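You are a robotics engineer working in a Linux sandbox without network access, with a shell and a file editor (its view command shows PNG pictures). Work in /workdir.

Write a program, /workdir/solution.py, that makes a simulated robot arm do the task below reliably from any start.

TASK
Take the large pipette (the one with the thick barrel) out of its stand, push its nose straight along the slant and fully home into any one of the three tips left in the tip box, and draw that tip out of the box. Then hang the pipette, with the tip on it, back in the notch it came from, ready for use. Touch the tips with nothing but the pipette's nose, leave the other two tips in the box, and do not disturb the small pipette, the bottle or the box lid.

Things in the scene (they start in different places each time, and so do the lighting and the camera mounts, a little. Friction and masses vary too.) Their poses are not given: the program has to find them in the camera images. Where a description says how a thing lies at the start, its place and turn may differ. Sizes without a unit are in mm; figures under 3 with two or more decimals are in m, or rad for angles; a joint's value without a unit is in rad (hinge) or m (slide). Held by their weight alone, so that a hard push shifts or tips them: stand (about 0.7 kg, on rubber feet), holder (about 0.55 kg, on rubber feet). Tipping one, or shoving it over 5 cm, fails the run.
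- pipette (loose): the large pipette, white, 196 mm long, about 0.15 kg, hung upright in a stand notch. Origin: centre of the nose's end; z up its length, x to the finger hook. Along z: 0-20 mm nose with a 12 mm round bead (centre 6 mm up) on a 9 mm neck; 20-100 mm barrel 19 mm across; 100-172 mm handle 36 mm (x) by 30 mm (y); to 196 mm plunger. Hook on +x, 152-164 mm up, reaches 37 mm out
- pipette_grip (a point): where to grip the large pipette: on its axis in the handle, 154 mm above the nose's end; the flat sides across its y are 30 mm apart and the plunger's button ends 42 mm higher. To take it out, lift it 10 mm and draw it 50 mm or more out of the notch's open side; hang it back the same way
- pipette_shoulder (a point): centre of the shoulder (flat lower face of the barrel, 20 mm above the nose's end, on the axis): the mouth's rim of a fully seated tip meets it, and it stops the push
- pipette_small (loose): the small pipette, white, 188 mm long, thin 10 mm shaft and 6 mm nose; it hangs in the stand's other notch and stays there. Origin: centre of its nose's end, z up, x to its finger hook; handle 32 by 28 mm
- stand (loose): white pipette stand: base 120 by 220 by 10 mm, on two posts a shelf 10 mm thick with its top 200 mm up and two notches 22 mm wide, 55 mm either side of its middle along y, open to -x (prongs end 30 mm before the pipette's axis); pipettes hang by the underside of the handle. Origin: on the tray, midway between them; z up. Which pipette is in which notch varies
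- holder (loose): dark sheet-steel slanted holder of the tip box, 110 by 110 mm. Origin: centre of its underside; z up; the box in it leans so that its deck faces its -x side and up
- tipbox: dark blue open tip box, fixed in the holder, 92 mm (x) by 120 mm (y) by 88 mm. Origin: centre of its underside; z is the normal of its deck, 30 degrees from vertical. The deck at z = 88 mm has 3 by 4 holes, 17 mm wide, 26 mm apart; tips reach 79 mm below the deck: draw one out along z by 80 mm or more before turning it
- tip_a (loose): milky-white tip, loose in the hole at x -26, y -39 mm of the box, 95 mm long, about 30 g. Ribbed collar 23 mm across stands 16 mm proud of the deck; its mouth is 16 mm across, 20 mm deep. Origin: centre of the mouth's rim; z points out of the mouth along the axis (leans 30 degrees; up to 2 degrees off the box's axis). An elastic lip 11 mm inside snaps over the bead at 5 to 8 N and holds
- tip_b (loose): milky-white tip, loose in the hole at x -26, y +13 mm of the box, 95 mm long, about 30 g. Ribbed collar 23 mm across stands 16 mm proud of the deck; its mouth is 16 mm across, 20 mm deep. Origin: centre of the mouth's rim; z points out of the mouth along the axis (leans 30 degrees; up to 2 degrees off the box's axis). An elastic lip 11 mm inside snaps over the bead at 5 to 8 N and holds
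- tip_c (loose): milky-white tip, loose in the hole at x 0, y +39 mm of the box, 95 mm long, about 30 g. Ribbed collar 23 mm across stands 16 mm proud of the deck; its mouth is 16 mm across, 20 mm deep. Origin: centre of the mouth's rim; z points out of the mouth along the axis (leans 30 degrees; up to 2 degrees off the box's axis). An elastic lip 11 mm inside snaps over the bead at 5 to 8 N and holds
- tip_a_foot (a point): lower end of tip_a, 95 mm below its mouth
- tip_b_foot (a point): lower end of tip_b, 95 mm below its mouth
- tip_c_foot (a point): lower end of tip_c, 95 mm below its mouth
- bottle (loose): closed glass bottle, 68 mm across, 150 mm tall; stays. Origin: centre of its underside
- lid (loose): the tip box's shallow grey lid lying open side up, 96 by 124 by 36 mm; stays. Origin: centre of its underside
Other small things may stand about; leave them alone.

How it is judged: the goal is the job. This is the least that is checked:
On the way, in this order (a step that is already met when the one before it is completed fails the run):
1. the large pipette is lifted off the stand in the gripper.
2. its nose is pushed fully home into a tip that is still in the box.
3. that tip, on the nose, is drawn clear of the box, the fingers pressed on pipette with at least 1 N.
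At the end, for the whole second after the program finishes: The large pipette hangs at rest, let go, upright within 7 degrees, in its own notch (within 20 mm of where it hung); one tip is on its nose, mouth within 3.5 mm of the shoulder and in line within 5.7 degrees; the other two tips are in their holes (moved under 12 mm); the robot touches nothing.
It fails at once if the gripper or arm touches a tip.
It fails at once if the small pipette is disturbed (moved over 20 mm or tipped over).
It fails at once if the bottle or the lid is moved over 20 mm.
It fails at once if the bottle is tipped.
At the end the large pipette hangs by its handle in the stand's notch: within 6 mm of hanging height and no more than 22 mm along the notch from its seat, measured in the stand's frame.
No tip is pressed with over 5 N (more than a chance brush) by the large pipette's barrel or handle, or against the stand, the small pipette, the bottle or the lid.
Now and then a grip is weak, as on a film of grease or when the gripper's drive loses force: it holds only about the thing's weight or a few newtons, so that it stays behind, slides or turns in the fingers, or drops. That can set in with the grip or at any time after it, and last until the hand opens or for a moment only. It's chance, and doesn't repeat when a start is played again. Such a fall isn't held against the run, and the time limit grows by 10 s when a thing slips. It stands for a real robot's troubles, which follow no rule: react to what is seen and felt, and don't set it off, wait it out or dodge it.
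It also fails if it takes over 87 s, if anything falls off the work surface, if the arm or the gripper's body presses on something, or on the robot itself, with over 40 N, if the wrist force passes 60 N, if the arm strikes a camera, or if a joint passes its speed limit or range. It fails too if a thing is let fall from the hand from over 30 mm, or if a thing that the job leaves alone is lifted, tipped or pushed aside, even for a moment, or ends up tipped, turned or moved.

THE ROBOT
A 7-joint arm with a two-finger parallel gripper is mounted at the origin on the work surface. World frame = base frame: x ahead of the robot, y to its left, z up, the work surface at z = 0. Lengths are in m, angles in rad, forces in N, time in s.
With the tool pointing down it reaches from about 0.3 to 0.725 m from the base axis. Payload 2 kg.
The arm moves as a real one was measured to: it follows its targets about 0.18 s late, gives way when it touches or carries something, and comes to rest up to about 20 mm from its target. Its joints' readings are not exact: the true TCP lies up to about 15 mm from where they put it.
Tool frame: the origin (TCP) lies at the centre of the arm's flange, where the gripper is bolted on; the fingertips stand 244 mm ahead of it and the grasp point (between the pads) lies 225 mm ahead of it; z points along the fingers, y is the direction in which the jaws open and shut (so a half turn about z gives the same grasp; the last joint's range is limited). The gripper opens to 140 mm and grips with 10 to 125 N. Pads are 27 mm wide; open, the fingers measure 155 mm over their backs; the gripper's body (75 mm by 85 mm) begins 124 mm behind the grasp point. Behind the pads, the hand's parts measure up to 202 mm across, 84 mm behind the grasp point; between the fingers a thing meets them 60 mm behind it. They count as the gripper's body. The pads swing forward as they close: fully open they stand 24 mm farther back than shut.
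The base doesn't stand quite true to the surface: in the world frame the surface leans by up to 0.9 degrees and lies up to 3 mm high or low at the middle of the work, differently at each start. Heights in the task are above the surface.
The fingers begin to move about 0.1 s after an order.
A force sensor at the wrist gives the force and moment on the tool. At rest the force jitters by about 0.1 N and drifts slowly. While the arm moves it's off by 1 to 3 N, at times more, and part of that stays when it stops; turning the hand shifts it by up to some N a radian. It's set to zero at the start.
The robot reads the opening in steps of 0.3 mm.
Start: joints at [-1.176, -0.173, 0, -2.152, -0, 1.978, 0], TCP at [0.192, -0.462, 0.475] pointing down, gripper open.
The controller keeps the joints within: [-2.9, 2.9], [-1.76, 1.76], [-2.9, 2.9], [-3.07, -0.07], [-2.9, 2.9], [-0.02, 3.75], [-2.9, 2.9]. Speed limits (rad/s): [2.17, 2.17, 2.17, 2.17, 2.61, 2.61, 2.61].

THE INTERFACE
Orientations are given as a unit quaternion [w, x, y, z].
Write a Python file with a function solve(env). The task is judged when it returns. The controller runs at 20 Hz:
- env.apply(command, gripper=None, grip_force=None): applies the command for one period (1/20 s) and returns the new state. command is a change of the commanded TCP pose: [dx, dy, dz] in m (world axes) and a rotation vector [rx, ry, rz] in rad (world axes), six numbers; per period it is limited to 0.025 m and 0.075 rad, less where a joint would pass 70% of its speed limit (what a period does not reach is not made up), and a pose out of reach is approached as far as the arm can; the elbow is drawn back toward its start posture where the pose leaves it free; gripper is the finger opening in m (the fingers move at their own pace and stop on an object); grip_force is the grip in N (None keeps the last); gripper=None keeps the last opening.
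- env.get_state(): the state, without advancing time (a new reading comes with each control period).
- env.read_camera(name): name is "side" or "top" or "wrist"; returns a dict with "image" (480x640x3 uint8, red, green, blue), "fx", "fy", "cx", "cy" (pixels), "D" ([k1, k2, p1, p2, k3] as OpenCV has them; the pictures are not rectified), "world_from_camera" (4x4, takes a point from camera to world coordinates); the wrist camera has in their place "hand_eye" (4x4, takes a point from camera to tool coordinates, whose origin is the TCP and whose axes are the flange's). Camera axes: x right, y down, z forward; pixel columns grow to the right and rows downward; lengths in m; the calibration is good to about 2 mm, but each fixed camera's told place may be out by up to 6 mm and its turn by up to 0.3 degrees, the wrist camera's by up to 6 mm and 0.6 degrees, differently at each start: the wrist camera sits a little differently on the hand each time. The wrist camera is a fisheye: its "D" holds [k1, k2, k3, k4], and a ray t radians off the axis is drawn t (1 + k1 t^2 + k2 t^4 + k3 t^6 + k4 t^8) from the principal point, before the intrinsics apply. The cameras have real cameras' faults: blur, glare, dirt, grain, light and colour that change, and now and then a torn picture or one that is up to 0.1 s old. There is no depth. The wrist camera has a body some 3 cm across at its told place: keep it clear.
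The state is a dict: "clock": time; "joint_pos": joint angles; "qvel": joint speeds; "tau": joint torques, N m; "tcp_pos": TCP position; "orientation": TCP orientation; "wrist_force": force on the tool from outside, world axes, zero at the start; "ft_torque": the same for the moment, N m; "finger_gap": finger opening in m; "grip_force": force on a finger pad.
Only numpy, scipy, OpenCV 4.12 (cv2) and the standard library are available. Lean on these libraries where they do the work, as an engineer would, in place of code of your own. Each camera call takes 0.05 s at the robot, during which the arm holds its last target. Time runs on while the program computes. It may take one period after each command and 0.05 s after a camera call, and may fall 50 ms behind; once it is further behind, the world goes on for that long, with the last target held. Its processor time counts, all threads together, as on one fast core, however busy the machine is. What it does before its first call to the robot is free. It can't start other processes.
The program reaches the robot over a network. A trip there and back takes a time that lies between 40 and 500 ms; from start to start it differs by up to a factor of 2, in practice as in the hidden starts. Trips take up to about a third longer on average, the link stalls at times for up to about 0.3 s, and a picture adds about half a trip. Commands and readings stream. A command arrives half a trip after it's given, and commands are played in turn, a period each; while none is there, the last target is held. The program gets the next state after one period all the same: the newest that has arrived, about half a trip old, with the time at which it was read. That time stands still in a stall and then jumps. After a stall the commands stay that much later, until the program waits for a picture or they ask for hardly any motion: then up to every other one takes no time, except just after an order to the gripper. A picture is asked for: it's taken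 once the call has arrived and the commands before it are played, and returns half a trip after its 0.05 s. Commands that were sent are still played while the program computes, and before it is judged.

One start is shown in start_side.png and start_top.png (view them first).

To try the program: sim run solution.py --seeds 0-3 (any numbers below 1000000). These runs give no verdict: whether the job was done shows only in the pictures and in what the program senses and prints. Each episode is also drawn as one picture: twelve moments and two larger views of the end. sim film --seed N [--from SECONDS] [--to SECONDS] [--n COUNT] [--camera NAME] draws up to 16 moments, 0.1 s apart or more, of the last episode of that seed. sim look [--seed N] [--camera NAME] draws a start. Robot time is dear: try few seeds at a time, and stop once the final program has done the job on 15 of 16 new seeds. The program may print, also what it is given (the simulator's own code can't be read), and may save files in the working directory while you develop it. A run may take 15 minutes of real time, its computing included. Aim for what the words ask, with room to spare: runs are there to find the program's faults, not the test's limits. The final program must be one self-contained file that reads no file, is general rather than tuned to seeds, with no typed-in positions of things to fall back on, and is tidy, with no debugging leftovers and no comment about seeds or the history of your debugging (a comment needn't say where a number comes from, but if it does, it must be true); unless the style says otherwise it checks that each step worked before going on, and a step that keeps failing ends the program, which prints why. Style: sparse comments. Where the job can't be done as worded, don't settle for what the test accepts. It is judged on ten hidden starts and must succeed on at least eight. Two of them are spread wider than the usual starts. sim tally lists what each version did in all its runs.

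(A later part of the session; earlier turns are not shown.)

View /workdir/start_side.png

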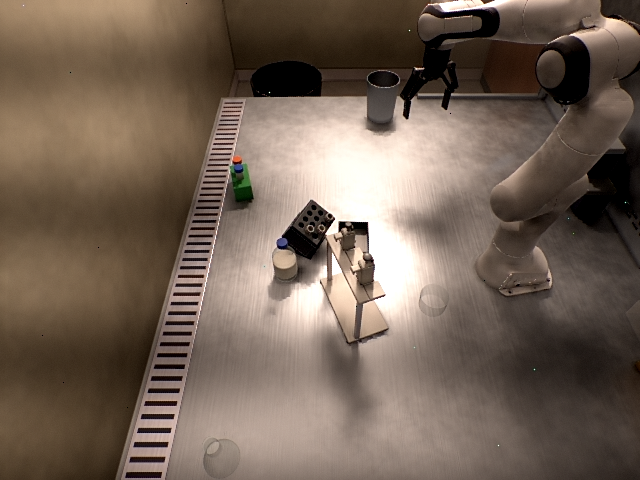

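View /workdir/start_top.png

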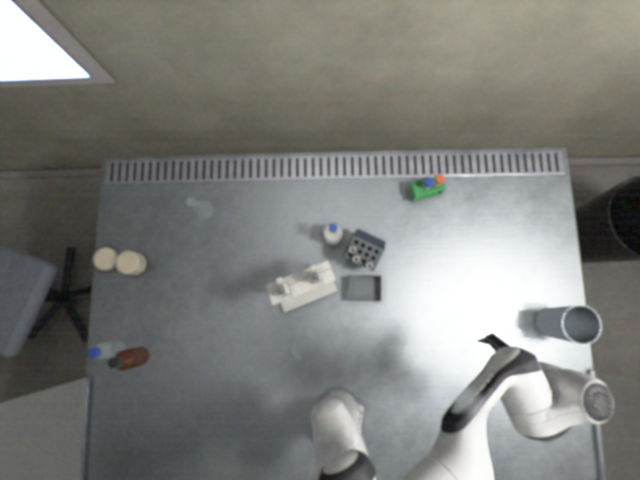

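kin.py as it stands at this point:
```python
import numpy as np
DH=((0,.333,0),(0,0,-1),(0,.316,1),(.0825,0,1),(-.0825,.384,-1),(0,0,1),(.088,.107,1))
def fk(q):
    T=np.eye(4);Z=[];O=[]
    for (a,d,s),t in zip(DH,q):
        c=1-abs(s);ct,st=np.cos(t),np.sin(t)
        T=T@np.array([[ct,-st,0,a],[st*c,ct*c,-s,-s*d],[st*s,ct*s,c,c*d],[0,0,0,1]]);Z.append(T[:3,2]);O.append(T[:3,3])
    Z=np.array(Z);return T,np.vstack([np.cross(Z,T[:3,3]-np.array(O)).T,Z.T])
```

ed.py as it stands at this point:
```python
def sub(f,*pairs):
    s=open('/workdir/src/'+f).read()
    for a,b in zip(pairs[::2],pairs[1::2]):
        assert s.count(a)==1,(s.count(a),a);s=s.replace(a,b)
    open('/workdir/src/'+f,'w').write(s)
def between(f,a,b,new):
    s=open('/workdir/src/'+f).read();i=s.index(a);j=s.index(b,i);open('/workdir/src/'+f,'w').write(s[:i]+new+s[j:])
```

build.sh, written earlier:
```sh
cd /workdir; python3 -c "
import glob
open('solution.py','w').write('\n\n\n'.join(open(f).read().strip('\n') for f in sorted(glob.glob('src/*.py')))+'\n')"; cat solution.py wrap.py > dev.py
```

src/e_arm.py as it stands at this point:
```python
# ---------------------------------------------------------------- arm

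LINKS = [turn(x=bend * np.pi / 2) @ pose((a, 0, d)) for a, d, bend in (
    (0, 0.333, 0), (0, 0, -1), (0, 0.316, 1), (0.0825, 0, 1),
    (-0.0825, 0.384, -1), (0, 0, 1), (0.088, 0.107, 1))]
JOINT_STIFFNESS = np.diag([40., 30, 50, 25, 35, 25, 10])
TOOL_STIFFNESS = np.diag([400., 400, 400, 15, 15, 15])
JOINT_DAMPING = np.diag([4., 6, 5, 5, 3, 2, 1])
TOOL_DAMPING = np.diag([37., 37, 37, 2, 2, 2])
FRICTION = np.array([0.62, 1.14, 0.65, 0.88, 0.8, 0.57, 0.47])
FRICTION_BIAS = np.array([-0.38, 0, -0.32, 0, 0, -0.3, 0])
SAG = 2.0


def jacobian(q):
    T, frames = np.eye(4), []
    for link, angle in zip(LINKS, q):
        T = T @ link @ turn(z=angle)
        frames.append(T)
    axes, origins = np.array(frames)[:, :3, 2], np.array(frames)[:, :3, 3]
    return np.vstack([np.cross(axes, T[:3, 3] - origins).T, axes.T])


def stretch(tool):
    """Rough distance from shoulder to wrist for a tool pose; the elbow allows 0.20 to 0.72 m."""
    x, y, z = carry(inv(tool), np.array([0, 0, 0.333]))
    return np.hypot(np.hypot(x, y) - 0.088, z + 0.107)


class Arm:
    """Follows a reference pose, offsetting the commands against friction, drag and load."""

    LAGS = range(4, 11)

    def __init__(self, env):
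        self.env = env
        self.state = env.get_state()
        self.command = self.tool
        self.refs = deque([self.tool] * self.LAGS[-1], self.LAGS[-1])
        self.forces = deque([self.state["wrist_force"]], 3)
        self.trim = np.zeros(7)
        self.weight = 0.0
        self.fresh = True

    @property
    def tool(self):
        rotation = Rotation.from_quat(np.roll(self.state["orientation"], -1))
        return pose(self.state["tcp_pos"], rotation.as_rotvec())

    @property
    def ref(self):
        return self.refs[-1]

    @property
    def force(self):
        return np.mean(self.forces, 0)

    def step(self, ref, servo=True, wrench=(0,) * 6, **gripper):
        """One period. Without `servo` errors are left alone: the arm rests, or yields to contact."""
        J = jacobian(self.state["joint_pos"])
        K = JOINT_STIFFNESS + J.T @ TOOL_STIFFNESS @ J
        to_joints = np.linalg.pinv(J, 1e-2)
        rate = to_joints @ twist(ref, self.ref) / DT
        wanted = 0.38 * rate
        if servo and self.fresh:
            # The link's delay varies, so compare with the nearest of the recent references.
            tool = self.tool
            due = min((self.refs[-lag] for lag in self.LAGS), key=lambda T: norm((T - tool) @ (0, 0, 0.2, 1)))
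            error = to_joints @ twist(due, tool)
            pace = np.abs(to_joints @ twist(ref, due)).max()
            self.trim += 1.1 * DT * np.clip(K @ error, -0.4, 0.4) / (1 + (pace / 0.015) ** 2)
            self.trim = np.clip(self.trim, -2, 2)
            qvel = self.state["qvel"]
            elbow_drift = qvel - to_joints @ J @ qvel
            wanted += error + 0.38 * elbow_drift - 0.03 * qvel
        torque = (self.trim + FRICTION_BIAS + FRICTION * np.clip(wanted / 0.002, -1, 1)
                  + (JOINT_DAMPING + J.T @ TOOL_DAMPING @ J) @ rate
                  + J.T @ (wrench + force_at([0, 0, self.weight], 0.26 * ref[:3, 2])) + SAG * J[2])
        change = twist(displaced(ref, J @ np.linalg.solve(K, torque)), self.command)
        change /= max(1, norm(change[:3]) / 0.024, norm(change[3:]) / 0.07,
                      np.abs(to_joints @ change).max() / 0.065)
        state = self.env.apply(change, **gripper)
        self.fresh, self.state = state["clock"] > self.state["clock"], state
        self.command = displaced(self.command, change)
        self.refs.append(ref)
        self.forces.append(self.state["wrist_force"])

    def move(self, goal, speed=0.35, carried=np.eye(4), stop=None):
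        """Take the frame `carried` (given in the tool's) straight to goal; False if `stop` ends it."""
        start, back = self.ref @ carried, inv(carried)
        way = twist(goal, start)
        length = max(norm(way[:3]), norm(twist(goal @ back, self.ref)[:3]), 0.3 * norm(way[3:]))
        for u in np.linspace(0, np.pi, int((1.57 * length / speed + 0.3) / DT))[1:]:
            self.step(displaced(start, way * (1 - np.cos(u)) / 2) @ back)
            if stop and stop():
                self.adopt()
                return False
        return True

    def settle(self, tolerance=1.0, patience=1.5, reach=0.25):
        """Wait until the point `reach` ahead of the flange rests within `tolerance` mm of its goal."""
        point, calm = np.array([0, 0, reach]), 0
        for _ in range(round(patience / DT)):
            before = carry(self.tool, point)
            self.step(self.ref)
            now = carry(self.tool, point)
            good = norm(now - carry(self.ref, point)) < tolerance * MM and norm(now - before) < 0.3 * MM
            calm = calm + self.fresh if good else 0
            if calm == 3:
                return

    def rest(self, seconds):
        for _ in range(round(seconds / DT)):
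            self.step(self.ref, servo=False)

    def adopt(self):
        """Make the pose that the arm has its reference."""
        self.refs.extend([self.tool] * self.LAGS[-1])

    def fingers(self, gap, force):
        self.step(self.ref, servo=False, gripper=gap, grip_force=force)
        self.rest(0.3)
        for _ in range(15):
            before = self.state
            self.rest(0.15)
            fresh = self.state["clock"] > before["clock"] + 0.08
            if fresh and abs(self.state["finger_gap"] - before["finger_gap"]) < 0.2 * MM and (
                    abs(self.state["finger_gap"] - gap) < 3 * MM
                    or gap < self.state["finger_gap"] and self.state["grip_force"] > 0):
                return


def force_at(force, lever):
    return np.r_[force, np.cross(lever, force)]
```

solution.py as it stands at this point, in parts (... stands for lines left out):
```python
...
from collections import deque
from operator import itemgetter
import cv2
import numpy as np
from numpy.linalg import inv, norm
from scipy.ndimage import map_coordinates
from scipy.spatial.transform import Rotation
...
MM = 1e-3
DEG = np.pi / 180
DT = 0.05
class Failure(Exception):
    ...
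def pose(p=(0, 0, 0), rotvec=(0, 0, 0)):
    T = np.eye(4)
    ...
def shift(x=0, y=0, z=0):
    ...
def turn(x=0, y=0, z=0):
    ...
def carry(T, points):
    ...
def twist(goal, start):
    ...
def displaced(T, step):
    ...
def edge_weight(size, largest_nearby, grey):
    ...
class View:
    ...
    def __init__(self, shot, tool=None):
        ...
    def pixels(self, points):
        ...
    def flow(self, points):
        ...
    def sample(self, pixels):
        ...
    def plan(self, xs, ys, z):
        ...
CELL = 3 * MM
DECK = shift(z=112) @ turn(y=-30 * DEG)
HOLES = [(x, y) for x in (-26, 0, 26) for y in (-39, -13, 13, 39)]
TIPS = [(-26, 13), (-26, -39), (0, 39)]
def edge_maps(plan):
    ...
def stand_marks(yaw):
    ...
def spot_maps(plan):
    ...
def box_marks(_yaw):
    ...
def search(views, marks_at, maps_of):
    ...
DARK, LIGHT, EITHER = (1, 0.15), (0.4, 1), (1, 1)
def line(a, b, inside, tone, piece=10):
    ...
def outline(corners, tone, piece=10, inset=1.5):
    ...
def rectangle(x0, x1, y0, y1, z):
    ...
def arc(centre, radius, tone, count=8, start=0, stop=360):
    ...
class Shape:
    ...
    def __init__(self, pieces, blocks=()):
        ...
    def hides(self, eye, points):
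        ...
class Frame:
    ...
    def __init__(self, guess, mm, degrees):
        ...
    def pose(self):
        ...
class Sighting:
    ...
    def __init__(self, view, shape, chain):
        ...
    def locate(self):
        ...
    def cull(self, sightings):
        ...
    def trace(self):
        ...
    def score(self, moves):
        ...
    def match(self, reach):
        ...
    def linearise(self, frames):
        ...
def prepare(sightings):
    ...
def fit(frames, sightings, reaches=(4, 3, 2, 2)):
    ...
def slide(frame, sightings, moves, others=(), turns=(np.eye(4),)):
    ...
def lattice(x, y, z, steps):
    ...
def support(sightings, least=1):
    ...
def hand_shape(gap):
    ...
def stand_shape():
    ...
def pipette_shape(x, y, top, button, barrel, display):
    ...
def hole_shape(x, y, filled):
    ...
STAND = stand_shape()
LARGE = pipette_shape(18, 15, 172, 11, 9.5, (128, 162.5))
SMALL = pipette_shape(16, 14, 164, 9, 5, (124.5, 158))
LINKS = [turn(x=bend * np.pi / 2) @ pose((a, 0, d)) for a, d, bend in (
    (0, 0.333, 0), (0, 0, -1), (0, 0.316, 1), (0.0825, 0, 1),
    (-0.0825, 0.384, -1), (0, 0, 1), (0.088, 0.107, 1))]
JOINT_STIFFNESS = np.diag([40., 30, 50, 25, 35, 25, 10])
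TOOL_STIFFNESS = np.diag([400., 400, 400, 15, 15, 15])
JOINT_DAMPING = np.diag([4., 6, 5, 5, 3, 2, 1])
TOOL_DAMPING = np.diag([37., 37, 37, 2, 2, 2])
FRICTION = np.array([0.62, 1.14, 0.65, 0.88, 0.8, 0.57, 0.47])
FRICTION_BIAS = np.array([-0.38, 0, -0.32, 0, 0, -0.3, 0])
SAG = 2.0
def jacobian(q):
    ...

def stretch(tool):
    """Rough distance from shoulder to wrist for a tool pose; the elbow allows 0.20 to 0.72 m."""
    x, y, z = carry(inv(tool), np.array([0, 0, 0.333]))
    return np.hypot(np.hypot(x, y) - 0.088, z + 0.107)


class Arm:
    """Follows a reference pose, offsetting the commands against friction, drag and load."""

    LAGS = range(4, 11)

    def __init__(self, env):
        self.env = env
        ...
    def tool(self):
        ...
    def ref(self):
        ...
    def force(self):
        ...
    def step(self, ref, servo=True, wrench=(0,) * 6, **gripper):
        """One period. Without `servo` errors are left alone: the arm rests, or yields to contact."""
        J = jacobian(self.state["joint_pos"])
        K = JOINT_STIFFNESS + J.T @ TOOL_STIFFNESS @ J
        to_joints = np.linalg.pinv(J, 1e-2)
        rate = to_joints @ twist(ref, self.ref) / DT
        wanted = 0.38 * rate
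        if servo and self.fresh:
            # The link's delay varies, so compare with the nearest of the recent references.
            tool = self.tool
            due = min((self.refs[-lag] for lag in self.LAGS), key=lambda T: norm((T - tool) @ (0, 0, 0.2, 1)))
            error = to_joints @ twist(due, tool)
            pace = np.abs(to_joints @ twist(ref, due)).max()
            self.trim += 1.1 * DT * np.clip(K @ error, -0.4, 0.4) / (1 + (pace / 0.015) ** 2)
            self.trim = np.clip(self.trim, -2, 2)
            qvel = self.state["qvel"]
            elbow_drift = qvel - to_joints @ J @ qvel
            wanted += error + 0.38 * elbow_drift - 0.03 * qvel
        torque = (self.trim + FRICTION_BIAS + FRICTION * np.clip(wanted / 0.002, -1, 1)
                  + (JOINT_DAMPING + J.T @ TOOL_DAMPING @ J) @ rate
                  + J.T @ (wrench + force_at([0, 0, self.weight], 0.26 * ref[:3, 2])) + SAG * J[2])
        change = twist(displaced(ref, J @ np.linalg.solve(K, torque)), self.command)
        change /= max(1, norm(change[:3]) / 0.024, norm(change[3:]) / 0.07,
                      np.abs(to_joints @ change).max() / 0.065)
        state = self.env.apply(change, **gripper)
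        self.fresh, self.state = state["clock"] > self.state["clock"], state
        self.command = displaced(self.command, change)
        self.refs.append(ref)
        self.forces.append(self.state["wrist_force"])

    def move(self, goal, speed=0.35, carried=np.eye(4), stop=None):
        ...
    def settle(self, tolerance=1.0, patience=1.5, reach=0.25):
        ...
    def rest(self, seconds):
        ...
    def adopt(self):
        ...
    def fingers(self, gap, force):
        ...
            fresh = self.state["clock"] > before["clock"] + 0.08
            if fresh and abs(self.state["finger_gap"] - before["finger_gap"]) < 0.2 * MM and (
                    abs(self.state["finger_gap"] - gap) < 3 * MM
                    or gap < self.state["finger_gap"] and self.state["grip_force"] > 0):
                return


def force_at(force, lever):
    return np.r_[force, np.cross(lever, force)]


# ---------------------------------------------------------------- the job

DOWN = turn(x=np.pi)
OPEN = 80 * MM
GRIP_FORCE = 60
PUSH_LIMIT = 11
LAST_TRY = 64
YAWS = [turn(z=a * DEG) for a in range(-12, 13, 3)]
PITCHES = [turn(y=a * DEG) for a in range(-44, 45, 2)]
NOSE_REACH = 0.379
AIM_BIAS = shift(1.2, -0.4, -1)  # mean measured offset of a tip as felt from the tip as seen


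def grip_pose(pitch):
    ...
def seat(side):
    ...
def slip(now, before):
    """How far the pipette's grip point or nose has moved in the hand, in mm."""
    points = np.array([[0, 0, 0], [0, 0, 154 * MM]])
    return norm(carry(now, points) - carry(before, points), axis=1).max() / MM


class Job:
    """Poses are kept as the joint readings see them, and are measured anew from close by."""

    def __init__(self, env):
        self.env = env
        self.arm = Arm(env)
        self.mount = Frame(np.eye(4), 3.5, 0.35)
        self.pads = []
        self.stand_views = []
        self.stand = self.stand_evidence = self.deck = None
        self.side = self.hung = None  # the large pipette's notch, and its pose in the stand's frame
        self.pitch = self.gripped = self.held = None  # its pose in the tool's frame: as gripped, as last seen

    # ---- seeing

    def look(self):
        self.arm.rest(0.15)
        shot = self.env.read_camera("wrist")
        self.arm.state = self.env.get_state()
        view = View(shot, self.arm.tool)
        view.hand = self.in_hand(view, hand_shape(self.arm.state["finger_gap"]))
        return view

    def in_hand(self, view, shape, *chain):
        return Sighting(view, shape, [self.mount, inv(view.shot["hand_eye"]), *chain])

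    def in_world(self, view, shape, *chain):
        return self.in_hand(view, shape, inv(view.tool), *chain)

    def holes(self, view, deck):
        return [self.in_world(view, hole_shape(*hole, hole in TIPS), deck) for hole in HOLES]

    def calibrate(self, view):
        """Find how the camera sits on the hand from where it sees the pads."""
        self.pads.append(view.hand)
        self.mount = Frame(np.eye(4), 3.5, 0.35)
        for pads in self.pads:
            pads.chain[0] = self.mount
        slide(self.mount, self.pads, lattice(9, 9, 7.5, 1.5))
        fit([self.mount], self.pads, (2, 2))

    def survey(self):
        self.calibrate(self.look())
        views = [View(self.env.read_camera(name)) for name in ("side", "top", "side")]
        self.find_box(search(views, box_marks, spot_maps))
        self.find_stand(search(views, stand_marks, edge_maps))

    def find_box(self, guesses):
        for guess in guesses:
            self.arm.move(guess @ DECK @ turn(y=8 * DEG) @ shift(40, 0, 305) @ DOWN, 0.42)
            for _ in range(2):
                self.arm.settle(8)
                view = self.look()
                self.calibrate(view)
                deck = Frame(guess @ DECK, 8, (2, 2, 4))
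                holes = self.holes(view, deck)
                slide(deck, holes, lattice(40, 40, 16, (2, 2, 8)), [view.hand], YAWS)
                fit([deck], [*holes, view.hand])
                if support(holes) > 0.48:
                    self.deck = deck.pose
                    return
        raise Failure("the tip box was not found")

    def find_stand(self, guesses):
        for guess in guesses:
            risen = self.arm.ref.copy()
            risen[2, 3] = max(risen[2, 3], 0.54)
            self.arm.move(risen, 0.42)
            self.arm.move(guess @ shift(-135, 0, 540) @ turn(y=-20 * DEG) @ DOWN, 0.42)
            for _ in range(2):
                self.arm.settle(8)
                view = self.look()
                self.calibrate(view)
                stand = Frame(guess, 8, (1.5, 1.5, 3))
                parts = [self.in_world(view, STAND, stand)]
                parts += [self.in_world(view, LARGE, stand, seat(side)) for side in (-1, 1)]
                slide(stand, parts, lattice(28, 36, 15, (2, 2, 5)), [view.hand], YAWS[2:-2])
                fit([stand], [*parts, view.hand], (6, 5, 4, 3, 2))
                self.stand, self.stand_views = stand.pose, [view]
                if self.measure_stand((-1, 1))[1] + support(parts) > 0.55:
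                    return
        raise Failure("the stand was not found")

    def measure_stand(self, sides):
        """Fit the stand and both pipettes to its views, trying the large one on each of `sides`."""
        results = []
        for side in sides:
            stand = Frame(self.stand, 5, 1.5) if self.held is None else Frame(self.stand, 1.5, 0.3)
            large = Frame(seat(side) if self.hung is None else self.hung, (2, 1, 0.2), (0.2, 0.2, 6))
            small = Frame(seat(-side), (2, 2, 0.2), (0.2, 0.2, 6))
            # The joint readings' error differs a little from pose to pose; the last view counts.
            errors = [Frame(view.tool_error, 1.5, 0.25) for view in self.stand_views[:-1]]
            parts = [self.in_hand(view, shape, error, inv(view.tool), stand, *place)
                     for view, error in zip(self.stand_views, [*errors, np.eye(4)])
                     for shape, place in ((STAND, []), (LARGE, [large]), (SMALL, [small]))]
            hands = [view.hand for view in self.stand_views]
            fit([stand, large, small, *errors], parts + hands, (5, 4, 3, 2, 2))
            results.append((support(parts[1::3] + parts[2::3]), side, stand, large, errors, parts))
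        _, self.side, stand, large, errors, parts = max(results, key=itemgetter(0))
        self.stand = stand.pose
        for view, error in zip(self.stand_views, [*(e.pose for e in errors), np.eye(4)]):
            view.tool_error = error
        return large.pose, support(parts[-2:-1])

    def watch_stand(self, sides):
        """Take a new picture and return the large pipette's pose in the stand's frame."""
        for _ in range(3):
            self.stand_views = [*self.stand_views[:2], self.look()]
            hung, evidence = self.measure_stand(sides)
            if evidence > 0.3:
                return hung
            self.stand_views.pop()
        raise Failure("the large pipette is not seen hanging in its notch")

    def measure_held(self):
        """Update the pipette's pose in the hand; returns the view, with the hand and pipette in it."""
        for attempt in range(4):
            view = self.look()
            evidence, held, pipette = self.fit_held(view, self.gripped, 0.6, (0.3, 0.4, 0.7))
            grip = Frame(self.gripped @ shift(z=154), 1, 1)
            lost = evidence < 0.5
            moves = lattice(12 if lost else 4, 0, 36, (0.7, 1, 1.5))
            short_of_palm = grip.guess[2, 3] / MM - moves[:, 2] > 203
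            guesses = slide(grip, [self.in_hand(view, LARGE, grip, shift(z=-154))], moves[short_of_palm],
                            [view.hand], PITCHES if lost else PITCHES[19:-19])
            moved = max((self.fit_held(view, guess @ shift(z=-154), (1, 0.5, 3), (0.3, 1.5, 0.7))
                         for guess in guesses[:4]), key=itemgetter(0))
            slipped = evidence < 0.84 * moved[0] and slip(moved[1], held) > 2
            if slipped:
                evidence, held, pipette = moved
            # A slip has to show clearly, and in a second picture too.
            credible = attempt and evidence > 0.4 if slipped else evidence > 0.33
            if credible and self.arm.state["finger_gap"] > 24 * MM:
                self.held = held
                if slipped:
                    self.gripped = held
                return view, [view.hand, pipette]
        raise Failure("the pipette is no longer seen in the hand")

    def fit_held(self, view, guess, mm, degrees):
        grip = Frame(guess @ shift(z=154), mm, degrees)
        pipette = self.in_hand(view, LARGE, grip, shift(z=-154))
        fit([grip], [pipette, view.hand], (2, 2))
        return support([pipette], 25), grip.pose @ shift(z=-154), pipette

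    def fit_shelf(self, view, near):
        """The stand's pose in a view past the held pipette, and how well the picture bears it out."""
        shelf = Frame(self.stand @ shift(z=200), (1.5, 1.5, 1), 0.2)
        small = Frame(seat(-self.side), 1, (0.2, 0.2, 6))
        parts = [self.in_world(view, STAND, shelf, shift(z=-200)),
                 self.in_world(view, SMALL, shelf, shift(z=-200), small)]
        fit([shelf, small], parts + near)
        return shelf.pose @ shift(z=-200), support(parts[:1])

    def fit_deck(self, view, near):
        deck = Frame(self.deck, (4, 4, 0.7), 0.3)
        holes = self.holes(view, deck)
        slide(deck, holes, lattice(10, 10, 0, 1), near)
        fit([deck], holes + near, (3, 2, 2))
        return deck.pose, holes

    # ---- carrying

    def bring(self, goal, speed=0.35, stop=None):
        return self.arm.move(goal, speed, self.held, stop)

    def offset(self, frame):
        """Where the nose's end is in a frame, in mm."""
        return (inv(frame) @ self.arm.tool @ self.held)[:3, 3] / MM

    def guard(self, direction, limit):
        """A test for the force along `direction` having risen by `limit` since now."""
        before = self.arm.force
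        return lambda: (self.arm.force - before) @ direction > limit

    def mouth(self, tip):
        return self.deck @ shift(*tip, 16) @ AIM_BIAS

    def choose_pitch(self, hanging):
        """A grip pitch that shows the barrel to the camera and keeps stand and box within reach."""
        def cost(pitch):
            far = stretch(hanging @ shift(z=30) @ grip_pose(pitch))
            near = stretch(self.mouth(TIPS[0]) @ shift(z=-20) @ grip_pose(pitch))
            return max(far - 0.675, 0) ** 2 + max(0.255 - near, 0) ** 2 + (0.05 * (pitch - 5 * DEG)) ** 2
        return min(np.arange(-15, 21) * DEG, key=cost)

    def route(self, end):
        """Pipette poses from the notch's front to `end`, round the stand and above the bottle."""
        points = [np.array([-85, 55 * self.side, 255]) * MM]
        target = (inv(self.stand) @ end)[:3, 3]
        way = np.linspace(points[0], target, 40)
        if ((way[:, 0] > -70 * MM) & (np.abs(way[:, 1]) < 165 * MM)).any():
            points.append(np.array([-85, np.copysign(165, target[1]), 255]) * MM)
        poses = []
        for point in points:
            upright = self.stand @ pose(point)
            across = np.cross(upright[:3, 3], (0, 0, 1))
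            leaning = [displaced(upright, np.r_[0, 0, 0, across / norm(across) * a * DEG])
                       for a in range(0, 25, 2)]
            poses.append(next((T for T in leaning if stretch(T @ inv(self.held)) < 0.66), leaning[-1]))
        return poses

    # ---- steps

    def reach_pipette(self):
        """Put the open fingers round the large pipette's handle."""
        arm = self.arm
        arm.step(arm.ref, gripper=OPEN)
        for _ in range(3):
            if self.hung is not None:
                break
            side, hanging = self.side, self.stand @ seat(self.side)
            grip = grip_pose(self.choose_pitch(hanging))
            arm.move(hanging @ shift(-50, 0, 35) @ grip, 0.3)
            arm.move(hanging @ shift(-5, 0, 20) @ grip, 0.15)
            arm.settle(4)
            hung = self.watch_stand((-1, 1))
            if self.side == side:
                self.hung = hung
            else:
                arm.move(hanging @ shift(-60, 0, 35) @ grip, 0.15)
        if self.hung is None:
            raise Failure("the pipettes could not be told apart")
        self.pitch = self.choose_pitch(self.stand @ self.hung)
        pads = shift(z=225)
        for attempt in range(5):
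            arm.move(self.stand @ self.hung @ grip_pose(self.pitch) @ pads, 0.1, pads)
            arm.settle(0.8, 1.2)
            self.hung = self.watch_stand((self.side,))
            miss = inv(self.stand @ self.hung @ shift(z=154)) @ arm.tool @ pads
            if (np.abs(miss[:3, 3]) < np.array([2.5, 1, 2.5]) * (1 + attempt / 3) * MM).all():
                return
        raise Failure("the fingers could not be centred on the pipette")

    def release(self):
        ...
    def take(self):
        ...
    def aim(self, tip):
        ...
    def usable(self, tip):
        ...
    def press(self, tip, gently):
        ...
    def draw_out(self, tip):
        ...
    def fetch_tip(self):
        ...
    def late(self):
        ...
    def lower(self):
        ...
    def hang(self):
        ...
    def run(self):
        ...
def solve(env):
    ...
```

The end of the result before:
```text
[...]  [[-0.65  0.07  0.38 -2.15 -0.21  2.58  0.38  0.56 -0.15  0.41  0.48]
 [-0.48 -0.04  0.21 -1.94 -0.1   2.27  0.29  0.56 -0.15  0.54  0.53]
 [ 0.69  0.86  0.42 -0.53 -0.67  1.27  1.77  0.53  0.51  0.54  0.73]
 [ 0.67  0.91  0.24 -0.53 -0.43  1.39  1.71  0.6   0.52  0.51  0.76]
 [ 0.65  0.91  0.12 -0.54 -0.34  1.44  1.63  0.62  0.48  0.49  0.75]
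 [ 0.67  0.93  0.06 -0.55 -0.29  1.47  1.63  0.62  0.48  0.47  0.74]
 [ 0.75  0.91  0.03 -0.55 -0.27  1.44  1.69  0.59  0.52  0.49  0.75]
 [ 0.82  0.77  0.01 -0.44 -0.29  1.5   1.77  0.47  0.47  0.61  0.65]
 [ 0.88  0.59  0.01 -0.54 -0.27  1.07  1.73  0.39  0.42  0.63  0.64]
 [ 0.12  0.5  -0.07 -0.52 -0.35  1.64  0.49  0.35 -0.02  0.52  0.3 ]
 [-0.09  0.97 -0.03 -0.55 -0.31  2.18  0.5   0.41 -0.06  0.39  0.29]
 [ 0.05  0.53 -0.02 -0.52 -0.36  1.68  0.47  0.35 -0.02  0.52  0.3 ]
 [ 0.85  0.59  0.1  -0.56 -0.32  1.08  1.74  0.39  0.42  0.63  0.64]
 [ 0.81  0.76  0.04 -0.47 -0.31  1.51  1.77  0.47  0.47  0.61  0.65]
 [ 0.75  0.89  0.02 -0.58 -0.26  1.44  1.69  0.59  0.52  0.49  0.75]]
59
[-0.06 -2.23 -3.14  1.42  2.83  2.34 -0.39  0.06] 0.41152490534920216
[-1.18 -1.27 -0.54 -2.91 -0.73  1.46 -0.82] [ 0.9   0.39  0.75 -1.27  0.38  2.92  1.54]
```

```bash
cd /workdir; export OPENBLAS_NUM_THREADS=1; python3 - <<'E'
import pickle,glob,numpy as np
from solution import *
from kin import fk
from scipy.optimize import least_squares
np.set_printoptions(precision=3,suppress=True,linewidth=200)
q0=np.array([-1.176,-.173,0,-2.152,0,1.978,0]);A=[];Y=[];R=[]
for f in glob.glob('/workdir/d/s[0-9]*.pkl'):
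    L=pickle.load(open(f,'rb'))[0];q=np.array([l[3]['joint_pos'] for l in L]);R.append((abs(q[:,2]).max(),f))
    for i in range(5,len(q)-5,4):
        n=np.linalg.svd(jacobian(q[i]))[2][-1];A.append(n*(q0-q[i]));Y.append(n@(q[i+4]-q[i-4])/8)
A=np.array(A);c=np.linalg.lstsq(A,Y,rcond=None)[0];print(c*100,np.std(A@c-Y)/np.std(Y),sorted(R)[-5:])
L=pickle.load(open(max(R)[1],'rb'))[0]
for w in ([0,0,.03,0,0,0,0],[0,0,.04,0,0,0,0],[0,.025,.025,0,0,0,0],[0,.03,.03,.03,.03,.03,0],c):
    q=q0.copy();E=[]
    for i,l in enumerate(L[:-5]):
        n=np.linalg.svd(fk(q)[1])[2][-1];q=q+n*(n@(w*(q0-q)))
        for _ in range(2): X,J=fk(q);q=q+np.linalg.pinv(J)@twist(l[1],X)
        E.append(q[2]-L[i+5][3]['joint_pos'][2])
    print(w,np.std(E),np.abs(E).max())
E
```

```text
[ 0.002  0.553  3.232 19.06   5.755  7.101 -0.357] 0.3838976054636044 [(np.float64(0.6856440242410742), '/workdir/d/s24.pkl'), (np.float64(0.6963049538360121), '/workdir/d/s11.pkl'), (np.float64(0.7068880412842098), '/workdir/d/s0.pkl'), (np.float64(0.7494280842512347), '/workdir/d/s21.pkl'), (np.float64(0.7523335076462528), '/workdir/d/s12.pkl')]
[0, 0, 0.03, 0, 0, 0, 0] 0.06957653830947808 0.15542427825609684
[0, 0, 0.04, 0, 0, 0, 0] 0.03741005252960567 0.13611105963088083
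[0, 0.025, 0.025, 0, 0, 0, 0] 0.07807109272056209 0.2128915542895945
[0, 0.03, 0.03, 0.03, 0.03, 0.03, 0] 0.026015714824132286 0.1209675695583946
[ 0.     0.006  0.032  0.191  0.058  0.071 -0.004] 0.020636259930108463 0.10943364528704258
```

```bash
cd /workdir; export OPENBLAS_NUM_THREADS=1; python3 - <<'E'
from ed import *
sub('e_arm.py','''        for u in np.linspace(0, np.pi, int((1.57 * length / speed + 0.3) / DT))[1:]:
            self.step(displaced(start, way * (1 - np.cos(u)) / 2) @ back)
''','''        duration, done = 1.57 * length / speed + 0.25, 0.0
        while done < 1:
            # Near the base the elbow swings aside; slow down so that it can be drawn back.
            pace = np.clip(2.2 - 2.5 * abs(self.state["joint_pos"][2]), 0.2, 1)
            done = min(done + pace * DT / duration, 1)
            self.step(displaced(start, way * (1 - np.cos(np.pi * done)) / 2) @ back)
''')
E
sh build.sh; cat > t9.py <<'E'
from solution import *
from kin import fk
from multiprocessing import Pool
np.set_printoptions(precision=2,suppress=True,linewidth=200)
q0=np.array([-1.176,-.173,0,-2.152,0,1.978,0]);lo=np.array([-2.9,-1.76,-2.9,-3.07,-2.9,-.02,-2.9]);hi=np.array([2.9,1.76,2.9,-.47,2.9,3.75,2.9])
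class K(Arm):
    def __init__(s): s.Q=[q0]*5;s.refs=[fk(q0)[0]];s.state=dict(joint_pos=q0)
    def step(s,G):
        q=s.Q[-1];n=np.linalg.svd(fk(q)[1])[2][-1];q=q+n*(n@(np.array([0,.02,.033,.03,.03,.03,0])*(q0-q)))
        for _ in range(2): X,J=fk(q);q=q+np.linalg.pinv(J,1e-2)@twist(G,X)
        s.Q.append(q);s.refs=[G];s.state=dict(joint_pos=s.Q[-5])
def one(k):
    rng=np.random.default_rng(k)
    S=pose((rng.uniform(.39,.69),rng.uniform(.1,.45),0),(0,0,rng.uniform(-60,45)*DEG));B=pose((rng.uniform(.46,.7),rng.uniform(-.3,-.05),0),(0,0,rng.uniform(-60,15)*DEG))
    if norm(S[:3,3])>.75 or norm((S-B)[:3,3])<.3: return
    j=Job.__new__(Job);j.stand=S;j.deck=B@DECK;j.side=rng.choice([-1,1]);H=S@seat(j.side);p=j.choose_pitch(H);g=grip_pose(p);j.held=inv(g);m=j.mouth(TIPS[0]);c=m@shift(z=125);a=K()
    bv=B@DECK@turn(y=8*DEG)@shift(40,0,305)@DOWN;r=bv.copy();r[2,3]=.54;N=[]
    for T in (bv,r,S@shift(-135,0,540)@turn(y=-20*DEG)@DOWN):
        a.move(T,.42);N.append(len(a.Q))
        if T is not r: [a.step(T) for _ in range(10)]
    for T,v,w in [(H@shift(-50,0,35),.3,0),(H@shift(z=20),.15,12),(H,.1,50),(H@shift(-57,0,15),.07,0),*[(x,.35,0) for x in j.route(c)],(c,.35,3),(m@shift(z=22),.2,40),(m@shift(z=-20),.03,50),(c,.14,10),*[(x,.35,0) for x in j.route(c)[::-1]],(H@shift(-57,0,22),.25,10)]:
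        a.move(T,v,j.held);[a.step(a.ref) for _ in range(w)];N.append(len(a.Q))
    Q=np.array(a.Q);mg=np.minimum(Q-lo,hi-Q).min(1);sp=abs(np.diff(Q,axis=0)).max(1)
    if mg.min()<.1 or sp.max()>.075 or abs(Q[:,2]).max()>1.1: print(H[:2,3],round(np.arctan2(S[1,0],S[0,0])/DEG),B[:2,3],round(np.arctan2(B[1,0],B[0,0])/DEG),'pitch',round(p/DEG),Q[mg.argmin()],np.searchsorted(N,mg.argmin()),'speed',round(sp.max()*20,2),np.searchsorted(N,sp.argmax()),'q3',abs(Q[:,2]).max().round(2))
    return len(Q)/20
if __name__=='__main__':
    T=[t for t in Pool(4).map(one,range(200)) if t];print(len(T),np.percentile(T,[0,50,100]))
E
python3 -u t9.py
```

```text
[0.63 0.22] -56 [ 0.46 -0.1 ] 8 pitch -7 [-0.24 -0.93 -0.16 -2.92  0.09  2.35 -0.56] 11 speed 1.85 2 q3 0.85
[0.46 0.13] -51 [ 0.62 -0.19] 14 pitch 5 [ 0.12 -0.51 -0.65 -2.56  0.22  2.59 -0.94] 10 speed 1.63 2 q3 0.79
[0.56 0.28] -46 [ 0.49 -0.14] 4 pitch -3 [-0.26 -0.85 -0.21 -2.91  0.1   2.49 -0.57] 11 speed 1.55 2 q3 0.83
[0.71 0.37] -52 [ 0.61 -0.18] 4 pitch 20 [ -6.23 -15.32   0.04  -9.17  14.76   9.67 -22.62] 9 speed 448.48 9 q3 6.16
[0.63 0.48] -50 [ 0.58 -0.2 ] -45 pitch 20 [-27.39 -14.51   0.51 -27.48 -14.15  -7.61 -34.98] 9 speed 321.94 9 q3 6.62
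[0.71 0.32] -48 [ 0.67 -0.2 ] 11 pitch 20 [ 0.62  0.82  0.03 -0.68 -0.37  1.53  1.47] 3 speed 1.57 2 q3 0.91
[0.59 0.35] -51 [ 0.6 -0.1] 8 pitch 5 [  5.3   -8.19   1.89 -16.52   3.01   7.04  -0.59] 10 speed 270.92 10 q3 4.17
[0.54 0.28] -59 [ 0.48 -0.06] -11 pitch -8 [-0.03 -0.89 -0.   -2.91 -0.09  2.39  0.22] 11 speed 1.54 2 q3 0.82
[0.55 0.27] -52 [ 0.49 -0.16] 15 pitch 5 [-0.33 -0.75 -0.35 -2.86  0.39  2.51 -1.17] 11 speed 1.7 2 q3 0.84
158 [28.3 32.  75.1]
```

```bash
cd /workdir; export OPENBLAS_NUM_THREADS=1; python3 - <<'E'
from ed import *
sub('e_arm.py','class Arm:','''def within_reach(goal, carried):
    """`goal` for a frame carried by the tool, leaned toward the base as far as the reach demands."""
    across = np.cross(goal[:3, 3], (0, 0, 1))
    leaning = [displaced(goal, np.r_[0, 0, 0, across / norm(across) * a * DEG]) for a in range(0, 31, 2)]
    return next((T for T in leaning if stretch(T @ inv(carried)) < 0.66), leaning[-1])


def force_at(force, lever):
    return np.r_[force, np.cross(lever, force)]


class Arm:''','''                return


def force_at(force, lever):
    return np.r_[force, np.cross(lever, force)]
''','                return\n','self.trim, -2, 2','self.trim, -4, 4')
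between('f_job.py','        poses = []\n','\n    # ---- steps','        return [within_reach(self.stand @ pose(point), self.held) for point in points]\n')
sub('f_job.py','''            self.arm.move(guess @ shift(-135, 0, 540) @ turn(y=-20 * DEG) @ DOWN, 0.42)
''','''            front = guess @ shift(-58, 0, 330) @ turn(y=-20 * DEG) @ DOWN
            self.arm.move(within_reach(front, PADS) @ inv(PADS), 0.42)
''','        pads = shift(z=225)\n','','@ pads, 0.1, pads)','@ PADS, 0.1, PADS)','arm.tool @ pads','arm.tool @ PADS','OPEN = 80','PADS = shift(z=225)\nOPEN = 80','LAST_TRY = 64','LAST_TRY = 58  # s; a later try would not finish in time')
E
sh build.sh; sed -i 's/S@shift(-135,0,540)@turn(y=-20\*DEG)@DOWN/within_reach(S@shift(-58,0,330)@turn(y=-20*DEG)@DOWN,PADS)@inv(PADS)/; s/sp.max()>.075/sp.max()>.1/' t9.py; python3 -u t9.py; wc -l solution.py; sed -n '/-- the job/,$p' solution.py
```

```text
[0.71 0.37] -52 [ 0.61 -0.18] 4 pitch 20 [  4.24  -9.4   -0.31 -18.28  -3.95   9.58   1.5 ] 9 speed 353.76 9 q3 1.8
[0.63 0.48] -50 [ 0.58 -0.2 ] -45 pitch 20 [  4.26  -7.5    0.91 -19.3   -1.44   4.94   4.63] 14 speed 280.69 9 q3 2.73
158 [28.3  32.   68.75]
1011 solution.py
# ---------------------------------------------------------------- the job

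DOWN = turn(x=np.pi)
PADS = shift(z=225)
OPEN = 80 * MM
GRIP_FORCE = 60
PUSH_LIMIT = 11
LAST_TRY = 58  # s; a later try would not finish in time
YAWS = [turn(z=a * DEG) for a in range(-12, 13, 3)]
PITCHES = [turn(y=a * DEG) for a in range(-44, 45, 2)]
NOSE_REACH = 0.379
AIM_BIAS = shift(1.2, -0.4, -1)  # mean measured offset of a tip as felt from the tip as seen


def grip_pose(pitch):
    """The tool's pose in the pipette's frame, its flange leaning to -x by `pitch`."""
    return shift(z=154) @ turn(y=-pitch) @ shift(z=225) @ DOWN


def seat(side):
    return shift(5, 55 * side, 100)


def slip(now, before):
    """How far the pipette's grip point or nose has moved in the hand, in mm."""
    points = np.array([[0, 0, 0], [0, 0, 154 * MM]])
    return norm(carry(now, points) - carry(before, points), axis=1).max() / MM


class Job:
    """Poses are kept as the joint readings see them, and are measured anew from close by."""

    def __init__(self, env):
        self.env = env
        self.arm = Arm(env)
        self.mount = Frame(np.eye(4), 3.5, 0.35)
        self.pads = []
        self.stand_views = []
        self.stand = self.stand_evidence = self.deck = None
        self.side = self.hung = None  # the large pipette's notch, and its pose in the stand's frame
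        self.pitch = self.gripped = self.held = None  # its pose in the tool's frame: as gripped, as last seen

    # ---- seeing

    def look(self):
        self.arm.rest(0.15)
        shot = self.env.read_camera("wrist")
        self.arm.state = self.env.get_state()
        view = View(shot, self.arm.tool)
        view.hand = self.in_hand(view, hand_shape(self.arm.state["finger_gap"]))
        return view

    def in_hand(self, view, shape, *chain):
        return Sighting(view, shape, [self.mount, inv(view.shot["hand_eye"]), *chain])

    def in_world(self, view, shape, *chain):
        return self.in_hand(view, shape, inv(view.tool), *chain)

    def holes(self, view, deck):
        return [self.in_world(view, hole_shape(*hole, hole in TIPS), deck) for hole in HOLES]

    def calibrate(self, view):
        """Find how the camera sits on the hand from where it sees the pads."""
        self.pads.append(view.hand)
        self.mount = Frame(np.eye(4), 3.5, 0.35)
        for pads in self.pads:
            pads.chain[0] = self.mount
        slide(self.mount, self.pads, lattice(9, 9, 7.5, 1.5))
        fit([self.mount], self.pads, (2, 2))

    def survey(self):
        self.calibrate(self.look())
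        views = [View(self.env.read_camera(name)) for name in ("side", "top", "side")]
        self.find_box(search(views, box_marks, spot_maps))
        self.find_stand(search(views, stand_marks, edge_maps))

    def find_box(self, guesses):
        for guess in guesses:
            self.arm.move(guess @ DECK @ turn(y=8 * DEG) @ shift(40, 0, 305) @ DOWN, 0.42)
            for _ in range(2):
                self.arm.settle(8)
                view = self.look()
                self.calibrate(view)
                deck = Frame(guess @ DECK, 8, (2, 2, 4))
                holes = self.holes(view, deck)
                slide(deck, holes, lattice(40, 40, 16, (2, 2, 8)), [view.hand], YAWS)
                fit([deck], [*holes, view.hand])
                if support(holes) > 0.48:
                    self.deck = deck.pose
                    return
        raise Failure("the tip box was not found")

    def find_stand(self, guesses):
        for guess in guesses:
            risen = self.arm.ref.copy()
            risen[2, 3] = max(risen[2, 3], 0.54)
            self.arm.move(risen, 0.42)
            front = guess @ shift(-58, 0, 330) @ turn(y=-20 * DEG) @ DOWN
            self.arm.move(within_reach(front, PADS) @ inv(PADS), 0.42)
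            for _ in range(2):
                self.arm.settle(8)
                view = self.look()
                self.calibrate(view)
                stand = Frame(guess, 8, (1.5, 1.5, 3))
                parts = [self.in_world(view, STAND, stand)]
                parts += [self.in_world(view, LARGE, stand, seat(side)) for side in (-1, 1)]
                slide(stand, parts, lattice(28, 36, 15, (2, 2, 5)), [view.hand], YAWS[2:-2])
                fit([stand], [*parts, view.hand], (6, 5, 4, 3, 2))
                self.stand, self.stand_views = stand.pose, [view]
                if self.measure_stand((-1, 1))[1] + support(parts) > 0.55:
                    return
        raise Failure("the stand was not found")

    def measure_stand(self, sides):
        """Fit the stand and both pipettes to its views, trying the large one on each of `sides`."""
        results = []
        for side in sides:
            stand = Frame(self.stand, 5, 1.5) if self.held is None else Frame(self.stand, 1.5, 0.3)
            large = Frame(seat(side) if self.hung is None else self.hung, (2, 1, 0.2), (0.2, 0.2, 6))
            small = Frame(seat(-side), (2, 2, 0.2), (0.2, 0.2, 6))
            # The joint readings' error differs a little from pose to pose; the last view counts.
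            errors = [Frame(view.tool_error, 1.5, 0.25) for view in self.stand_views[:-1]]
            parts = [self.in_hand(view, shape, error, inv(view.tool), stand, *place)
                     for view, error in zip(self.stand_views, [*errors, np.eye(4)])
                     for shape, place in ((STAND, []), (LARGE, [large]), (SMALL, [small]))]
            hands = [view.hand for view in self.stand_views]
            fit([stand, large, small, *errors], parts + hands, (5, 4, 3, 2, 2))
            results.append((support(parts[1::3] + parts[2::3]), side, stand, large, errors, parts))
        _, self.side, stand, large, errors, parts = max(results, key=itemgetter(0))
        self.stand = stand.pose
        for view, error in zip(self.stand_views, [*(e.pose for e in errors), np.eye(4)]):
            view.tool_error = error
        return large.pose, support(parts[-2:-1])

    def watch_stand(self, sides):
        """Take a new picture and return the large pipette's pose in the stand's frame."""
        for _ in range(3):
            self.stand_views = [*self.stand_views[:2], self.look()]
            hung, evidence = self.measure_stand(sides)
            if evidence > 0.3:
                return hung
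            self.stand_views.pop()
        raise Failure("the large pipette is not seen hanging in its notch")

    def measure_held(self):
        """Update the pipette's pose in the hand; returns the view, with the hand and pipette in it."""
        for attempt in range(4):
            view = self.look()
            evidence, held, pipette = self.fit_held(view, self.gripped, 0.6, (0.3, 0.4, 0.7))
            grip = Frame(self.gripped @ shift(z=154), 1, 1)
            lost = evidence < 0.5
            moves = lattice(12 if lost else 4, 0, 36, (0.7, 1, 1.5))
            short_of_palm = grip.guess[2, 3] / MM - moves[:, 2] > 203
            guesses = slide(grip, [self.in_hand(view, LARGE, grip, shift(z=-154))], moves[short_of_palm],
                            [view.hand], PITCHES if lost else PITCHES[19:-19])
            moved = max((self.fit_held(view, guess @ shift(z=-154), (1, 0.5, 3), (0.3, 1.5, 0.7))
                         for guess in guesses[:4]), key=itemgetter(0))
            slipped = evidence < 0.84 * moved[0] and slip(moved[1], held) > 2
            if slipped:
                evidence, held, pipette = moved
            # A slip has to show clearly, and in a second picture too.
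            credible = attempt and evidence > 0.4 if slipped else evidence > 0.33
            if credible and self.arm.state["finger_gap"] > 24 * MM:
                self.held = held
                if slipped:
                    self.gripped = held
                return view, [view.hand, pipette]
        raise Failure("the pipette is no longer seen in the hand")

    def fit_held(self, view, guess, mm, degrees):
        grip = Frame(guess @ shift(z=154), mm, degrees)
        pipette = self.in_hand(view, LARGE, grip, shift(z=-154))
        fit([grip], [pipette, view.hand], (2, 2))
        return support([pipette], 25), grip.pose @ shift(z=-154), pipette

    def fit_shelf(self, view, near):
        """The stand's pose in a view past the held pipette, and how well the picture bears it out."""
        shelf = Frame(self.stand @ shift(z=200), (1.5, 1.5, 1), 0.2)
        small = Frame(seat(-self.side), 1, (0.2, 0.2, 6))
        parts = [self.in_world(view, STAND, shelf, shift(z=-200)),
                 self.in_world(view, SMALL, shelf, shift(z=-200), small)]
        fit([shelf, small], parts + near)
        return shelf.pose @ shift(z=-200), support(parts[:1])

    def fit_deck(self, view, near):
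        deck = Frame(self.deck, (4, 4, 0.7), 0.3)
        holes = self.holes(view, deck)
        slide(deck, holes, lattice(10, 10, 0, 1), near)
        fit([deck], holes + near, (3, 2, 2))
        return deck.pose, holes

    # ---- carrying

    def bring(self, goal, speed=0.35, stop=None):
        return self.arm.move(goal, speed, self.held, stop)

    def offset(self, frame):
        """Where the nose's end is in a frame, in mm."""
        return (inv(frame) @ self.arm.tool @ self.held)[:3, 3] / MM

    def guard(self, direction, limit):
        """A test for the force along `direction` having risen by `limit` since now."""
        before = self.arm.force
        return lambda: (self.arm.force - before) @ direction > limit

    def mouth(self, tip):
        return self.deck @ shift(*tip, 16) @ AIM_BIAS

    def choose_pitch(self, hanging):
        """A grip pitch that shows the barrel to the camera and keeps stand and box within reach."""
        def cost(pitch):
            far = stretch(hanging @ shift(z=30) @ grip_pose(pitch))
            near = stretch(self.mouth(TIPS[0]) @ shift(z=-20) @ grip_pose(pitch))
            return max(far - 0.675, 0) ** 2 + max(0.255 - near, 0) ** 2 + (0.05 * (pitch - 5 * DEG)) ** 2
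        return min(np.arange(-15, 21) * DEG, key=cost)

    def route(self, end):
        """Pipette poses from the notch's front to `end`, round the stand and above the bottle."""
        points = [np.array([-85, 55 * self.side, 255]) * MM]
        target = (inv(self.stand) @ end)[:3, 3]
        way = np.linspace(points[0], target, 40)
        if ((way[:, 0] > -70 * MM) & (np.abs(way[:, 1]) < 165 * MM)).any():
            points.append(np.array([-85, np.copysign(165, target[1]), 255]) * MM)
        return [within_reach(self.stand @ pose(point), self.held) for point in points]

    # ---- steps

    def reach_pipette(self):
        """Put the open fingers round the large pipette's handle."""
        arm = self.arm
        arm.step(arm.ref, gripper=OPEN)
        for _ in range(3):
            if self.hung is not None:
                break
            side, hanging = self.side, self.stand @ seat(self.side)
            grip = grip_pose(self.choose_pitch(hanging))
            arm.move(hanging @ shift(-50, 0, 35) @ grip, 0.3)
            arm.move(hanging @ shift(-5, 0, 20) @ grip, 0.15)
            arm.settle(4)
            hung = self.watch_stand((-1, 1))
            if self.side == side:
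                self.hung = hung
            else:
                arm.move(hanging @ shift(-60, 0, 35) @ grip, 0.15)
        if self.hung is None:
            raise Failure("the pipettes could not be told apart")
        self.pitch = self.choose_pitch(self.stand @ self.hung)
        for attempt in range(5):
            arm.move(self.stand @ self.hung @ grip_pose(self.pitch) @ PADS, 0.1, PADS)
            arm.settle(0.8, 1.2)
            self.hung = self.watch_stand((self.side,))
            miss = inv(self.stand @ self.hung @ shift(z=154)) @ arm.tool @ PADS
            if (np.abs(miss[:3, 3]) < np.array([2.5, 1, 2.5]) * (1 + attempt / 3) * MM).all():
                return
        raise Failure("the fingers could not be centred on the pipette")

    def release(self):
        self.arm.weight = 0.0
        self.arm.fingers(OPEN, GRIP_FORCE)
        self.stand_views = []

    def take(self):
        arm = self.arm
        for _ in range(4):
            self.reach_pipette()
            arm.fingers(0, GRIP_FORCE)
            arm.adopt()
            # The pads centre and square the handle; its pitch and height stay as they were.
            grip = inv(arm.tool) @ self.stand @ self.hung @ shift(z=154)
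            first = pose(grip[:3, 3] * (1, 0, 1), (0, np.arcsin(-grip[0, 2]), 0)) @ DOWN @ shift(z=-154)
            self.held = self.gripped = first
            if 25 * MM < arm.state["finger_gap"] < 35 * MM and arm.state["grip_force"] > GRIP_FORCE / 3:
                arm.weight = 1.5
                lifted = shift(-2, 0, 12) @ self.hung
                lifted[1, 3] = seat(self.side)[1, 3]
                self.bring(self.stand @ lifted, 0.04)
                arm.settle(1.5, 0.8)
                self.stand_evidence = self.fit_shelf(*self.measure_held())[1]
                if slip(self.held, first) < 4:
                    caught = self.guard(self.stand[:3, 0], 6)
                    if not self.bring(self.stand @ shift(-55, 0, 3) @ lifted, 0.07, caught):
                        raise Failure("the pipette is caught in the notch")
                    return
                if self.offset(self.stand)[2] > 103:
                    self.lower()
            self.release()
        raise Failure("the pipette could not be gripped")

    def aim(self, tip):
        """Bring the nose over a tip's mouth, by pictures that show both; False if it won't stay there."""
        for attempt in range(5):
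            self.bring(self.mouth(tip) @ shift(z=10 if attempt else 22), 0.06 if attempt else 0.2)
            self.arm.settle(1.5 if attempt else 4, 1.0, NOSE_REACH)
            deck, holes = self.fit_deck(*self.measure_held())
            if not self.usable(tip):
                return False
            if support(holes) > 0.35:
                self.deck = deck
                if attempt and norm(self.offset(self.mouth(tip))[:2]) < 3.5:
                    return True
        return False

    def usable(self, tip):
        """Whether the grip is still firm, and straight enough to push with."""
        return (self.arm.state["grip_force"] > GRIP_FORCE / 3 and abs(self.held[0, 2] - np.sin(self.pitch)) < 0.17
                and self.held[2, 3] < NOSE_REACH + 15 * MM
                and stretch(self.mouth(tip) @ shift(z=-20) @ inv(self.held)) > 0.205)

    def press(self, tip, gently):
        """Push the nose into a tip until the lip has snapped over the bead and the shoulder stops it."""
        arm, mouth = self.arm, self.mouth(tip)
        axis, free, held = mouth[:3, 2], arm.force, self.held
        self.bring(mouth @ shift(z=4), 0.03)
        self.bring(mouth @ shift(z=-12), 0.025, self.guard(axis, 3.5))
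        arm.rest(0.2)
        if self.offset(mouth)[2] > -4:
            return False
        ref, push, trace, home = arm.ref, 0.0, [], False
        unit_push = force_at(-axis, ref[:3, :3] @ held[:3, 3])
        for _ in range(140):
            depth, force = -self.offset(mouth)[2], (arm.force - free) @ axis
            if arm.fresh:
                trace.append((depth, force))
            snapped = gently and depth > 15 and any(f > 3.2 and 3.2 < depth - d < 8 for d, f in trace)
            enough = 2.5 if snapped else PUSH_LIMIT - 1
            stopped = len(trace) > 5 and all(f > enough and depth - d < 0.3 for d, f in trace[-5:])
            if stopped or depth > 29:
                home = stopped and depth > 14
                break
            if snapped or force > enough:
                push += np.clip(0.15 * (enough + 1 - force), -0.6, 0.15)
            else:
                push += 0.11
                ref = pose(-0.12 * MM * axis) @ ref
            arm.step(ref, servo=False, wrench=push * unit_push)
        arm.adopt()
        self.measure_held()
        return home and slip(self.held, held) < 3

    def draw_out(self, tip):
        """Back off along the slant; True if the tip came along."""
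        mouth = self.mouth(tip)
        along = self.arm.ref @ self.held
        depth = (inv(mouth) @ along)[2, 3]
        for height, speed in ((5, 0.05), (125, 0.14)):
            goal = pose((height * MM - depth) * mouth[:3, 2]) @ along
            if height * MM > depth and not self.bring(goal, speed, self.guard(-mouth[:3, 2], 20)):
                raise Failure("the tip is jammed in the box")
        self.arm.settle(5, 1.0, NOSE_REACH)
        holes = self.fit_deck(*self.measure_held())[1]
        return support([holes[HOLES.index(tip)]], 6) < 0.4

    def fetch_tip(self):
        """From the notch's front to the box and back; True if a tip is now on the nose."""
        tip, fitted = TIPS[0], False
        clear = self.mouth(tip) @ shift(z=125)
        for waypoint in (*self.route(clear), clear):
            self.bring(waypoint)
        self.measure_held()
        for attempt in range(4):
            if fitted or attempt and self.late() or not (self.usable(tip) and self.aim(tip)):
                break
            fitted = self.press(tip, gently=attempt == 0) and self.draw_out(tip)
        if not fitted:
            self.draw_out(tip)
        for waypoint in reversed(self.route(clear)):
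            self.bring(waypoint)
        self.measure_held()
        return fitted

    def late(self):
        return self.arm.state["clock"] > LAST_TRY

    def lower(self):
        """Set the handle down on the shelf; True once the shelf bears it."""
        place = inv(self.stand) @ self.arm.ref @ self.held
        borne, pressed = (self.guard(self.stand[:3, 2], limit) for limit in (1, 4))
        for height in range(99, 86, -3):
            place[2, 3] = height * MM
            self.bring(self.stand @ place, 0.025, pressed)
            self.arm.rest(0.35)
            if borne():
                return True
        # With a weak grip the fingers just slide down the handle.
        self.measure_held()
        return self.offset(self.stand)[2] > 94

    def hang(self):
        arm = self.arm
        place = seat(self.side) @ shift(x=-1.5)
        for _ in range(5):
            self.bring(self.stand @ place @ shift(-56, 0, 22), 0.25)
            arm.settle(3, 1.0)
            before = self.held
            stand = self.fit_shelf(*self.measure_held())[0]
            # The notch's mouth lies midway between this view's place and the one before.
            self.stand = displaced(self.stand, twist(stand, self.stand) / 2)
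            if slip(self.held, before) > 8:
                continue
            self.bring(self.stand @ place @ shift(-45, 0, 20), 0.04)
            arm.settle(1, 1.2, 0.3)
            entered = self.bring(self.stand @ place @ shift(z=18), 0.04, self.guard(-self.stand[:3, 0], 3))
            arm.settle(1.5, 0.6, 0.3)
            # A stand that is being pushed over hardly shows in the force, so look before letting go.
            stand, evidence = self.fit_shelf(*self.measure_held())
            unmoved = evidence > 0.75 * self.stand_evidence - 0.06
            handle = (inv(stand @ place) @ arm.tool @ self.held @ shift(z=90))[:2, 3]
            if entered and unmoved and norm(handle) < 6 * MM and self.lower():
                self.hung = place
                self.release()
                return
            self.bring(shift(z=max(118 - self.offset(self.stand)[2], 0)) @ arm.ref @ self.held, 0.05)
            self.bring(self.stand @ place @ shift(-56, 0, 22), 0.06)
        raise Failure("the pipette could not be hung in its notch")

    def run(self):
        self.survey()
        for _ in range(3):
            self.take()
            fitted = self.fetch_tip()
            self.hang()
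            if fitted or self.late():
                break
        self.arm.move(self.stand @ shift(-10, 0, 25) @ inv(self.stand) @ self.arm.ref, 0.15)
        self.arm.settle(4, 0.6)
        self.watch_stand((self.side,))
        if not fitted:
            raise Failure("no tip could be seated on the nose")


def solve(env):
    try:
        Job(env).run()
        print("Done: the pipette hangs in its notch with a tip on it.")
    except Failure as reason:
        print(f"Stopped: {reason}.")
```

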